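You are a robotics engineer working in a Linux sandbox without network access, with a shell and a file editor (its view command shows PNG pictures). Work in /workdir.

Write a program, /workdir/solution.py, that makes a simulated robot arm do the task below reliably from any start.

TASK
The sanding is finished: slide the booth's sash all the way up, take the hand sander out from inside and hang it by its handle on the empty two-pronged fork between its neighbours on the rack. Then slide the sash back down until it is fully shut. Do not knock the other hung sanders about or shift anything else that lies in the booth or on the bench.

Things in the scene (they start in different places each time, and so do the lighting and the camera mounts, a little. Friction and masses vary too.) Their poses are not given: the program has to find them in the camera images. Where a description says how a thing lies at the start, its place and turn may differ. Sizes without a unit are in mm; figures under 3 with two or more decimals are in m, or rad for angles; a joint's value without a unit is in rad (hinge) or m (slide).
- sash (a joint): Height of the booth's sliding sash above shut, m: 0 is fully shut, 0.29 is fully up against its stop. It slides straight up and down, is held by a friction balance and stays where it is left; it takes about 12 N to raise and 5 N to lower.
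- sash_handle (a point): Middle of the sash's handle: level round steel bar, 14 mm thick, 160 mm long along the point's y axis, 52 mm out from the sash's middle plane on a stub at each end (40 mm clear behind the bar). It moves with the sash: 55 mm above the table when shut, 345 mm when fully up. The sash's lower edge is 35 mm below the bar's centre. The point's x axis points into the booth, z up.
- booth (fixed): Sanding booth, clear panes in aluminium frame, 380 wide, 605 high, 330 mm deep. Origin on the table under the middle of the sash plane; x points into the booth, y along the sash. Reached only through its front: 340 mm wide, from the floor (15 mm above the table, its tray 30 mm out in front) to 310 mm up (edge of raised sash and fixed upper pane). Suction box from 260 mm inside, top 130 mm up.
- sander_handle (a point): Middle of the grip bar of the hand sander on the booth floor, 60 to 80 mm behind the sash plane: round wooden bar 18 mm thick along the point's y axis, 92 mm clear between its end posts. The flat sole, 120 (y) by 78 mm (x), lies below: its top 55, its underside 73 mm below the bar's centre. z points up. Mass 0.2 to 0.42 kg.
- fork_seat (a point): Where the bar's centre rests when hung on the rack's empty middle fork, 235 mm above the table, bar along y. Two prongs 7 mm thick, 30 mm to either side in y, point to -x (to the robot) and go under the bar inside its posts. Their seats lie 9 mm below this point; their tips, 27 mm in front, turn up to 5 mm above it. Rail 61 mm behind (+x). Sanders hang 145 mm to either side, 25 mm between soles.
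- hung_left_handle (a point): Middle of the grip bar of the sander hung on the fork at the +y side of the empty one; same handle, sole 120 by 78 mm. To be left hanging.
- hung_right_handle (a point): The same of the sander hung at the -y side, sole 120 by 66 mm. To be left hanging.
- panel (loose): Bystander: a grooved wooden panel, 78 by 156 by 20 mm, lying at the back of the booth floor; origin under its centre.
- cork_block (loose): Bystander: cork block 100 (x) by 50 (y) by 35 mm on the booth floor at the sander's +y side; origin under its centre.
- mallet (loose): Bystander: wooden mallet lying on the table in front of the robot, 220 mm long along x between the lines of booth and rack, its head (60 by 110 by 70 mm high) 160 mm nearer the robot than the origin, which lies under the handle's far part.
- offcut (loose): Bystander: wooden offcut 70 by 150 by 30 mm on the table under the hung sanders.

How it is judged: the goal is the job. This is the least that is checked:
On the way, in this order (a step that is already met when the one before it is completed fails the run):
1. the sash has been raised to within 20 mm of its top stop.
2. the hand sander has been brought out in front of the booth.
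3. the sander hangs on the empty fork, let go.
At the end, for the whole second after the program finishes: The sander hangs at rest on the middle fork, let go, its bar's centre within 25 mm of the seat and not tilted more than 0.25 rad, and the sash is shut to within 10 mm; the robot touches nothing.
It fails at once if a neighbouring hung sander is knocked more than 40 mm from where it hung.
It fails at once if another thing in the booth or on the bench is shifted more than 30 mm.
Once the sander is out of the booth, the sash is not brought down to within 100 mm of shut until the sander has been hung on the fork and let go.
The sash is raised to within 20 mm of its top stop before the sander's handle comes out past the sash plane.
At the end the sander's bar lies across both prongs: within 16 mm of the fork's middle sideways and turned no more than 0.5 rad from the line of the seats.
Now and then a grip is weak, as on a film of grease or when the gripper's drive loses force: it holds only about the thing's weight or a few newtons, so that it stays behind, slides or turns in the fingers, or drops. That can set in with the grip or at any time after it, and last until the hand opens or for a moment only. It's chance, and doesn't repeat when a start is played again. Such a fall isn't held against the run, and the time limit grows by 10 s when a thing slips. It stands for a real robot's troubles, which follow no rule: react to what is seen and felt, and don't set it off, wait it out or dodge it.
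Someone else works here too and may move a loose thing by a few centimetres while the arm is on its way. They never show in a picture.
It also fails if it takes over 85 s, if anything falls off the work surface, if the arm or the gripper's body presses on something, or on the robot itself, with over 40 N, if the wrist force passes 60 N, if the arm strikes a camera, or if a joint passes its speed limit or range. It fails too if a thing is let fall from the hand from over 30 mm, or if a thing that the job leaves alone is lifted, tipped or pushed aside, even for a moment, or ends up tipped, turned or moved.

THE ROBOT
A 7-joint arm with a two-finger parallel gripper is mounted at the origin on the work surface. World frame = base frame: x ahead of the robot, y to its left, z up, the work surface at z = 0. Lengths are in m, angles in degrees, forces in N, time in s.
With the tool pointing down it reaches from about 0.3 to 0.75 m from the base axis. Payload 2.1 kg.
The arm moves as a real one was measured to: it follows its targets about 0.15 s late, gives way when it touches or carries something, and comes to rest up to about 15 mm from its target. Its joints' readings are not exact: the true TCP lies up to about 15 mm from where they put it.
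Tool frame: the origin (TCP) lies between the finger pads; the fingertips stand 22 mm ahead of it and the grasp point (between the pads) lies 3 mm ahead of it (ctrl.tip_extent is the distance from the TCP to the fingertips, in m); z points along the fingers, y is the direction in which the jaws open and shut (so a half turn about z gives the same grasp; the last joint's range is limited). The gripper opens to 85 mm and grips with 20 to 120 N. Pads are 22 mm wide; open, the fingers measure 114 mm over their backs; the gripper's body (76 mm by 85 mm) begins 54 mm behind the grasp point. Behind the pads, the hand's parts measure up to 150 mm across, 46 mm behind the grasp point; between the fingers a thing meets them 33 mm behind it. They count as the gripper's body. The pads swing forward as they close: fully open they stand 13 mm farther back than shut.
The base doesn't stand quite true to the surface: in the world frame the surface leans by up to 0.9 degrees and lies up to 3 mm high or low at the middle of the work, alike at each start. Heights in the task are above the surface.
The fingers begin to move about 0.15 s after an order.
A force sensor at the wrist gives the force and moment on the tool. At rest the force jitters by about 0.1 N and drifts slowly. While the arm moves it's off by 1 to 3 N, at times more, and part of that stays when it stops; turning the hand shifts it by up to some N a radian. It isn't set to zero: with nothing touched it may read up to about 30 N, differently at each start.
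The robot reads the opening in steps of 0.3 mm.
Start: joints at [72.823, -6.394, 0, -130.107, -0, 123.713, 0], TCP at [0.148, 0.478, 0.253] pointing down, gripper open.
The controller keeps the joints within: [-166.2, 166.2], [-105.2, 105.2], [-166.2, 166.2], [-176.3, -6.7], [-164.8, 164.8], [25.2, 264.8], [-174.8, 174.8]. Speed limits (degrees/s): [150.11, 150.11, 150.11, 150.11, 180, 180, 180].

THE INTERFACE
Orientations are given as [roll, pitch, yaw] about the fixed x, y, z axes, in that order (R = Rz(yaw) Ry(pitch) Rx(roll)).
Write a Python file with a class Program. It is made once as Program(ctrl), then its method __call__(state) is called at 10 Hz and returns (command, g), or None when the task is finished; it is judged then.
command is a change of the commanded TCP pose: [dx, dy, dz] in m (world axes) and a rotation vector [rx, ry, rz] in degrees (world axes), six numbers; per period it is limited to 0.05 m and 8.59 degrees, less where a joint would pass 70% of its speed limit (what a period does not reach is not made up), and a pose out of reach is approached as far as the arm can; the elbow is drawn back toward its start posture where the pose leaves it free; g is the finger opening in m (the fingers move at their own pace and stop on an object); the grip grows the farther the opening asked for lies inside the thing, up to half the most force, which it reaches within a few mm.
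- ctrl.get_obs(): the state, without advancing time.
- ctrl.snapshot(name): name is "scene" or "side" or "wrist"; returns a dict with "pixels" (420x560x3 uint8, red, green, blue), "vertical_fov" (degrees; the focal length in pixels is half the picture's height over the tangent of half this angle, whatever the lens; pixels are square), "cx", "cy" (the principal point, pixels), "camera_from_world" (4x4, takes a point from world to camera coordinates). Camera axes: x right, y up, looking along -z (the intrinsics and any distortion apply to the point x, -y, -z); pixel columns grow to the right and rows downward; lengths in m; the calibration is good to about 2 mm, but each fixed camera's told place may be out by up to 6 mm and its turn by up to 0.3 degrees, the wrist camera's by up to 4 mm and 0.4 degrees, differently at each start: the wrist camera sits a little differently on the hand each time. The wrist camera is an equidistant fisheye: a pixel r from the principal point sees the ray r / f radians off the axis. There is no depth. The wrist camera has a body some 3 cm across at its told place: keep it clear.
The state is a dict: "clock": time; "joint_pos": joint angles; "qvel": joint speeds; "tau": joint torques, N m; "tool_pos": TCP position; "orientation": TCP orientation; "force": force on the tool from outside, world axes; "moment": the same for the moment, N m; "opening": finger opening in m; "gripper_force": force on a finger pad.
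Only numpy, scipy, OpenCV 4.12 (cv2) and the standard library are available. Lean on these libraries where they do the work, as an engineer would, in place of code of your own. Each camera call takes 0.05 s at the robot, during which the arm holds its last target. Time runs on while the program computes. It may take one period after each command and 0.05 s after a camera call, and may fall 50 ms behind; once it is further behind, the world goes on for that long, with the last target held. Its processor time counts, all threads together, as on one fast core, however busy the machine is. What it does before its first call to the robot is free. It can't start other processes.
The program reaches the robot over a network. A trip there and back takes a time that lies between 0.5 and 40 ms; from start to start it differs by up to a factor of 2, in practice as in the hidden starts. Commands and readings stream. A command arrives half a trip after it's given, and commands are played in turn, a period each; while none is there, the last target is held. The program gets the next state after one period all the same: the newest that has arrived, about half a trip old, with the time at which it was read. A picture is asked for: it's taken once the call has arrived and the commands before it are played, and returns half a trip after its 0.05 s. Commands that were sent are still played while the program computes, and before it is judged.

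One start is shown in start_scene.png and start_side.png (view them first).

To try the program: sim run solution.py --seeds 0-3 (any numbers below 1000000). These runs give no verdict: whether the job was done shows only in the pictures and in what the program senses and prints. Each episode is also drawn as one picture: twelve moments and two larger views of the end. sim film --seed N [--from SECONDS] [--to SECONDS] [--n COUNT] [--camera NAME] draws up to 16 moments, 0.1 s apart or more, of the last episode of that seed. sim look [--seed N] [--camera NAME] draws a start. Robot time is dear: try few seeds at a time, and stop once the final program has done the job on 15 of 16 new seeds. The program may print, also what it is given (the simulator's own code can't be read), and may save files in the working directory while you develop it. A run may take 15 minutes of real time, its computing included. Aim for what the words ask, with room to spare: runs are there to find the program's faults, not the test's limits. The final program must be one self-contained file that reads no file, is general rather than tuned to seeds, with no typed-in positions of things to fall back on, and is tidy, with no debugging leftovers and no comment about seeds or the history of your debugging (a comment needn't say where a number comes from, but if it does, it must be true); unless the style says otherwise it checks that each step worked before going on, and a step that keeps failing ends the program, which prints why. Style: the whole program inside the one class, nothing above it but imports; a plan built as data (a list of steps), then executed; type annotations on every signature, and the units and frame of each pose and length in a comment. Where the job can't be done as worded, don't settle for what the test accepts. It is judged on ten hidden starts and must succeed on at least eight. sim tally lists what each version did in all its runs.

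View /workdir/start_scene.png

View /workdir/start_side.png

```bash
cd /workdir; ls -la; sim --help; sim run --help; sim look --help; sim film --help; nproc; python3 -c "import cv2,scipy,numpy;print(cv2.__version__,scipy.__version__,numpy.__version__)"; pip list 2>/dev/null
```

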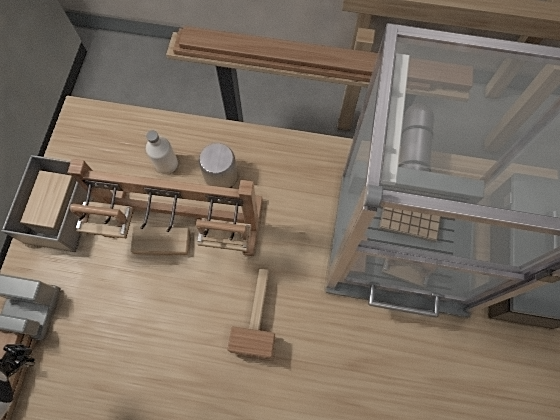

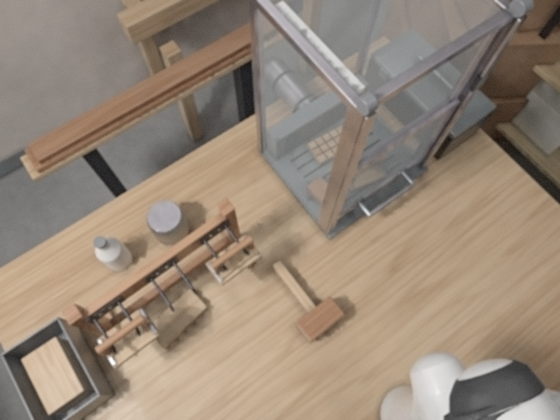

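```text
total 648
drwxr-xr-x  3 agent agent   4096 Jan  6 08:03 .
drwxr-xr-x 23 root  root    4096 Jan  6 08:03 ..
drwxr-xr-x  2 agent agent   4096 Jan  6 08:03 pics
-rw-r--r--  1 agent agent 340884 Jan  1  1970 start_scene.png
-rw-r--r--  1 agent agent 305775 Jan  1  1970 start_side.png
usage: sim [-h] {run,look,film,tally} ...

positional arguments:
  {run,look,film,tally}

options:
  -h, --help            show this help message and exit
usage: sim run [-h] [--seeds SEEDS] [--film] program

positional arguments:
  program

options:
  -h, --help     show this help message and exit
  --seeds SEEDS
  --film
usage: sim look [-h] [--seed SEED] [--camera CAMERA]

options:
  -h, --help       show this help message and exit
  --seed SEED
  --camera CAMERA
usage: sim film [-h] [--seed SEED] [--from START] [--to STOP] [--n N]
                [--camera CAMERA]

options:
  -h, --help       show this help message and exit
  --seed SEED
  --from START
  --to STOP
  --n N
  --camera CAMERA
4
4.12.0 1.16.1 2.3.5
```

```bash
cd /workdir; mkdir -p d; cat > p0.py <<'E'
import numpy as np, cv2, pickle, time, os
class Program:
    def __init__(s, ctrl):
        s.c=ctrl
    def __call__(s, st):
        print(st, [a for a in dir(s.c) if not a.startswith('_')], s.c.tip_extent)
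        o={}
        for n in ['scene','side','wrist']:
            o[n]=s.c.snapshot(n)
            print(n,{k:v for k,v in o[n].items() if k!='pixels'}, np.linalg.inv(o[n]['camera_from_world']))
        o['st']=st
        k=len([f for f in os.listdir('d') if f.startswith('start')])
        pickle.dump(o,open(f'd/start_{time.time():.3f}.pkl','wb'))
        return None
E
time sim run p0.py --seeds 0-7 > p0.log; head -120 p0.log; ls d pics; sim tally
```

```text
seed 0: ran (1.47 s)
  peaks (forces smoothed over 0.04 s; joint_speed as a share of its limit): {'wrist_N': 0.05, 'joint_speed': 0.0}
  printed:
    {'clock': 0.0, 'joint_pos': array([ 7.28227975e+01, -6.08519546e+00,  2.34095919e-03, -1.30067877e+02,
           -1.42630032e-05,  1.23721496e+02,  2.73025574e-04]), 'qvel': array([-0.05842529, -0.00296301, -0.03047505,  0.00525493,  0.03945157,
            0.05938958,  0.01641475]), 'tau': array([ -0.2846019 , -28.07387843,  -0.35147732,  23.54440079,
             0.65699956,   2.56229774,  -0.04297631]), 'tool_pos': array([0.1476113 , 0.47759504, 0.25094228]), 'orientation': array([179.99973877,   0.26118507,  72.82485906]), 'force': array([ 2.56910254,  4.83607064, -8.0939277 ]), 'moment': array([ 0.12008402, -0.16050765, -0.05968505]), 'gripper_force': 0.0, 'opening': 0.085428} ['PlanningError', 'get_obs', 'snapshot', 'tip_extent'] 0.022
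    scene {'vertical_fov': 47.78639456315238, 'cx': 281.7457864714207, 'cy': 215.637504928702, 'camera_from_world': array([[ 0.08170713, -0.99663941, -0.00581556, -0.04884275],
           [ 0.95009381,  0.07612587,  0.30253365, -0.59924824],
           [-0.30107424, -0.03024448,  0.95312096, -1.15406277],
           [ 0.        ,  0.        ,  0.        ,  1.        ]])} [[ 0.08170713  0.95009381 -0.30107424  0.22587427]
     [-0.99663941  0.07612587 -0.03024448 -0.03796434]
     [-0.00581556  0.30253365  0.95312096  1.28097013]
     [ 0.          0.          0.          1.        ]]
    side {'vertical_fov': 49.914430203140036, 'cx': 275.63327898903646, 'cy': 208.70278667103327, 'camera_from_world': array([[-0.54247349, -0.84002688,  0.00879449,  0.31314174],
           [ 0.78323507, -0.50195771,  0.36685322, -0.53292835],
           [-0.30375211,  0.20589631,  0.93023726, -1.09124136],
           [ 0.        ,  0.        ,  0.        ,  1.        ]])} [[-0.54247349  0.78323507 -0.30375211  0.2558124 ]
     [-0.84002688 -0.50195771  0.20589631  0.22022255]
     [ 0.00879449  0.36685322  0.93023726  1.20786594]
     [ 0.          0.          0.          1.        ]]
    wrist {'vertical_fov': 60.25992324242031, 'cx': 286.5232873312931, 'cy': 208.26303928869277, 'camera_from_world': array([[-9.55281139e-01,  2.95698409e-01,  6.28999201e-04,
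            -1.51414223e-02],
           [-2.82711052e-01, -9.12696640e-01, -2.95058137e-01,
             5.14702695e-01],
           [-8.66741362e-02, -2.82041298e-01,  9.55479095e-01,
            -2.30462036e-01],
           [ 0.00000000e+00,  0.00000000e+00,  0.00000000e+00,
             1.00000000e+00]])} [[-9.55281139e-01 -2.82711052e-01 -8.66741362e-02  1.11072727e-01]
     [ 2.95698409e-01 -9.12696640e-01 -2.82041298e-01  4.09244903e-01]
     [ 6.28999201e-04 -2.95058137e-01  9.55479095e-01  3.72078400e-01]
     [ 0.00000000e+00  0.00000000e+00  0.00000000e+00  1.00000000e+00]]
seed 1: ran (1.47 s)
  peaks (forces smoothed over 0.04 s; joint_speed as a share of its limit): {'wrist_N': 0.05, 'joint_speed': 0.0}
  printed:
    {'clock': 0.0, 'joint_pos': array([ 7.28229725e+01, -6.08503510e+00,  2.09693111e-03, -1.30068051e+02,
            3.51672884e-05,  1.23721959e+02, -7.28393171e-05]), 'qvel': array([-0.05055144,  0.01703375,  0.07225462,  0.05183624,  0.04621053,
            0.01851816,  0.03184106]), 'tau': array([ -0.2774886 , -28.02094879,  -0.32603211,  23.60740763,
             0.70414863,   2.58262644,  -0.04380504]), 'tool_pos': array([0.14761188, 0.47759552, 0.25094022]), 'orientation': array([179.99980721,   0.26105677,  72.82510993]), 'force': array([ 0.69206155, -4.68290967, -2.08908598]), 'moment': array([-0.05060302,  0.00756042, -0.05055579]), 'gripper_force': 0.0, 'opening': 0.085428} ['PlanningError', 'get_obs', 'snapshot', 'tip_extent'] 0.022
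    scene {'vertical_fov': 47.78639456315238, 'cx': 281.7457864714207, 'cy': 215.637504928702, 'camera_from_world': array([[ 0.17786222, -0.98404648, -0.0041891 , -0.09376057],
           [ 0.93371656,  0.16741814,  0.31645623, -0.59649528],
           [-0.31070631, -0.06019704,  0.94859786, -1.11127865],
           [ 0.        ,  0.        ,  0.        ,  1.        ]])} [[ 0.17786222  0.93371656 -0.31070631  0.2283527 ]
     [-0.98404648  0.16741814 -0.06019704 -0.05929632]
     [-0.0041891   0.31645623  0.94859786  1.24252843]
     [ 0.          0.          0.          1.        ]]
    side {'vertical_fov': 49.914430203140036, 'cx': 275.63327898903646, 'cy': 208.70278667103327, 'camera_from_world': array([[-0.57691691, -0.81679134, -0.00433436,  0.34425328],
           [ 0.76023721, -0.53889681,  0.36280797, -0.51132288],
           [-0.29867418,  0.20601491,  0.93185385, -1.11102584],
           [ 0.        ,  0.        ,  0.        ,  1.        ]])} [[-0.57691691  0.76023721 -0.29867418  0.25549748]
     [-0.81679134 -0.53889681  0.20601491  0.23452072]
     [-0.00433436  0.36280797  0.93185385  1.22231784]
     [ 0.          0.          0.          1.        ]]
    wrist {'vertical_fov': 60.25992324242031, 'cx': 286.5232873312931, 'cy': 208.26303928869277, 'camera_from_world': array([[-9.55281139e-01,  2.95698409e-01,  6.28999201e-04,
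            -1.51422078e-02],
           [-2.82711052e-01, -9.12696640e-01, -2.95058137e-01,
             5.14703094e-01],
           [-8.66741362e-02, -2.82041298e-01,  9.55479095e-01,
            -2.30463270e-01],
           [ 0.00000000e+00,  0.00000000e+00,  0.00000000e+00,
             1.00000000e+00]])} [[-9.55281139e-01 -2.82711052e-01 -8.66741362e-02  1.11071983e-01]
     [ 2.95698409e-01 -9.12696640e-01 -2.82041298e-01  4.09245151e-01]
     [ 6.28999201e-04 -2.95058137e-01  9.55479095e-01  3.72079697e-01]
     [ 0.00000000e+00  0.00000000e+00  0.00000000e+00  1.00000000e+00]]
seed 2: ran (1.47 s)
  peaks (forces smoothed over 0.04 s; joint_speed as a share of its limit): {'wrist_N': 0.05, 'joint_speed': 0.0}
  printed:
    {'clock': 0.0, 'joint_pos': array([ 7.28232080e+01, -6.08502911e+00,  2.20947251e-03, -1.30067893e+02,
           -1.55209033e-04,  1.23722099e+02,  4.37757784e-05]), 'qvel': array([ 0.02898522,  0.03851727,  0.04638683, -0.0339998 ,  0.03956354,
           -0.00895607,  0.01519671]), 'tau': array([ -0.28555677, -28.0695322 ,  -0.40513967,  23.54382345,
             0.6715002 ,   2.56589   ,  -0.1002281 ]), 'tool_pos': array([0.14761004, 0.47759791, 0.25094162]), 'orientation': array([179.99963688,   0.26076452,  72.82544639]), 'force': array([-0.19299479, -1.7248373 , -6.96529547]), 'moment': array([ 0.05632625,  0.1024205 , -0.02827313]), 'gripper_force': 0.0, 'opening': 0.085428} ['PlanningError', 'get_obs', 'snapshot', 'tip_extent'] 0.022
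    scene {'vertical_fov': 47.78639456315238, 'cx': 281.7457864714207, 'cy': 215.637504928702, 'camera_from_world': array([[ 0.00116059, -0.99986167, -0.016592  , -0.01104165],
           [ 0.95308942, -0.00391619,  0.30266355, -0.61704561],
           [-0.30268666, -0.01616493,  0.95295303, -1.1333409 ],
           [ 0.        ,  0.        ,  0.        ,  1.        ]])} [[ 1.16058631e-03  9.53089418e-01 -3.02686659e-01  2.45065288e-01]
     [-9.99861670e-01 -3.91619303e-03 -1.61649275e-02 -3.17769635e-02]
     [-1.65920007e-02  3.02663549e-01  9.52953032e-01  1.26659466e+00]
     [ 0.00000000e+00  0.00000000e+00  0.00000000e+00  1.00000000e+00]]
    side {'vertical_fov': 49.914430203140036, 'cx': 275.63327898903646, 'cy': 208.70278667103327, 'camera_from_world': array([[-0.5688088 , -0.82246702,  0.00213171,  0.33673975],
           [ 0.76175653, -0.52584126,  0.37844149, -0.53738453],
           [-0.3101347 ,  0.2168847 ,  0.92562276, -1.12514721],
           [ 0.        ,  0.        ,  0.        ,  1.        ]])} [[-0.5688088   0.76175653 -0.3101347   0.25194951]
     [-0.82246702 -0.52584126  0.2168847   0.23840559]
     [ 0.00213171  0.37844149  0.92562276  1.24411264]
     [ 0.          0.          0.          1.        ]]
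    wrist {'vertical_fov': 60.25992324242031, 'cx': 286.5232873312931, 'cy': 208.26303928869277, 'camera_from_world': array([[-9.55281139e-01,  2.95698409e-01,  6.28999201e-04,
            -1.51426098e-02],
           [-2.82711052e-01, -9.12696640e-01, -2.95058137e-01,
             5.14704519e-01],
           [-8.66741362e-02, -2.82041298e-01,  9.55479095e-01,
            -2.30464188e-01],
           [ 0.00000000e+00,  0.00000000e+00,  0.00000000e+00,
             1.00000000e+00]])} [[-9.55281139e-01 -2.82711052e-01 -8.66741362e-02  1.11071922e-01]
     [ 2.95698409e-01 -9.12696640e-01 -2.82041298e-01  4.09246312e-01]
     [ 6.28999201e-04 -2.95058137e-01  9.55479095e-01  3.72080994e-01]
     [ 0.00000000e+00  0.00000000e+00  0.00000000e+00  1.00000000e+00]]
seed 3: ran (1.47 s)
  peaks (forces smoothed over 0.04 s; joint_speed as a share of its limit): {'wrist_N': 0.05, 'joint_speed': 0.0}
  printed:
    {'clock': 0.0, 'joint_pos': array([ 7.28230383e+01, -6.08506059e+00,  2.03470144e-03, -1.30067913e+02,
            2.70674624e-04,  1.23721867e+02,  9.89526118e-05]), 'qvel': array([ 0.00087885,  0.04914423,  0.0034925 , -0.02146298,  0.01347668,
           -0.0551155 ,  0.0081749 ]), 'tau': array([ -0.23181937, -28.04692941,  -0.37750567,  23.4954853 ,
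             0.67012413,   2.5966117 ,  -0.0327584 ]), 'tool_pos': array([0.14761136, 0.4775963 , 0.25094138]), 'orientation': array([-179.99999169,    0.2609855 ,   72.82481136]), 'force': array([2.30470721, 0.04325159, 0.31781098]), 'moment': array([ 0.00047017, -0.03423493, -0.02117409]), 'gripper_force': 0.0, 'opening': 0.085428} ['PlanningError', 'get_obs', 'snapshot', 'tip_extent'] 0.022
    scene {'vertical_fov': 47.78639456315238, 'cx': 281.7457864714207, 'cy': 215.637504928702, 'camera_from_world': array([[ 0.08852356, -0.99607007, -0.00282887, -0.0650745 ],
           [ 0.94939351,  0.08351537,  0.30278233, -0.61187315],
           [-0.30135616, -0.02948908,  0.95305554, -1.13609612],
           [ 0.        ,  0.        ,  0.        ,  1.        ]])} [[ 0.08852356  0.94939351 -0.30135616  0.24429947]
     [-0.99607007  0.08351537 -0.02948908 -0.04722038]
     [-0.00282887  0.30278233  0.95305554  1.26784299]
     [ 0.          0.          0.          1.        ]]
    side {'vertical_fov': 49.914430203140036, 'cx': 275.63327898903646, 'cy': 208.70278667103327, 'camera_from_world': array([[-0.5784259 , -0.81566727,  0.0105059 ,  0.32252628],
           [ 0.75340179, -0.52924436,  0.39023859, -0.51986193],
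           [-0.31274466,  0.23363928,  0.92065383, -1.0962842 ],
           [ 0.        ,  0.        ,  0.        ,  1.        ]])} [[-0.5784259   0.75340179 -0.31274466  0.23536544]
     [-0.81566727 -0.52924436  0.23363928  0.24407518]
     [ 0.0105059   0.39023859  0.92065383  1.20878   ]
     [ 0.          0.          0.          1.        ]]
    wrist {'vertical_fov': 60.25992324242031, 'cx': 286.5232873312931, 'cy': 208.26303928869277, 'camera_from_world': array([[-9.55281139e-01,  2.95698409e-01,  6.28999201e-04,
            -1.51417245e-02],
           [-2.82711052e-01, -9.12696640e-01, -2.95058137e-01,
d:
start_1799222614.841.pkl
start_1799222614.996.pkl
start_1799222615.472.pkl
start_1799222615.502.pkl
start_1799222620.475.pkl
start_1799222620.634.pkl
start_1799222620.968.pkl
start_1799222621.354.pkl

pics:
version 1, p0.py: 8 runs, on seeds 0-7; peak wrist force 0 N, highest fall 0 mm, largest shift of a thing to be left alone 0 mm
The program as it stands hasn't run.

real	0m12.815s
user	0m0.048s
sys	0m0.008s
```

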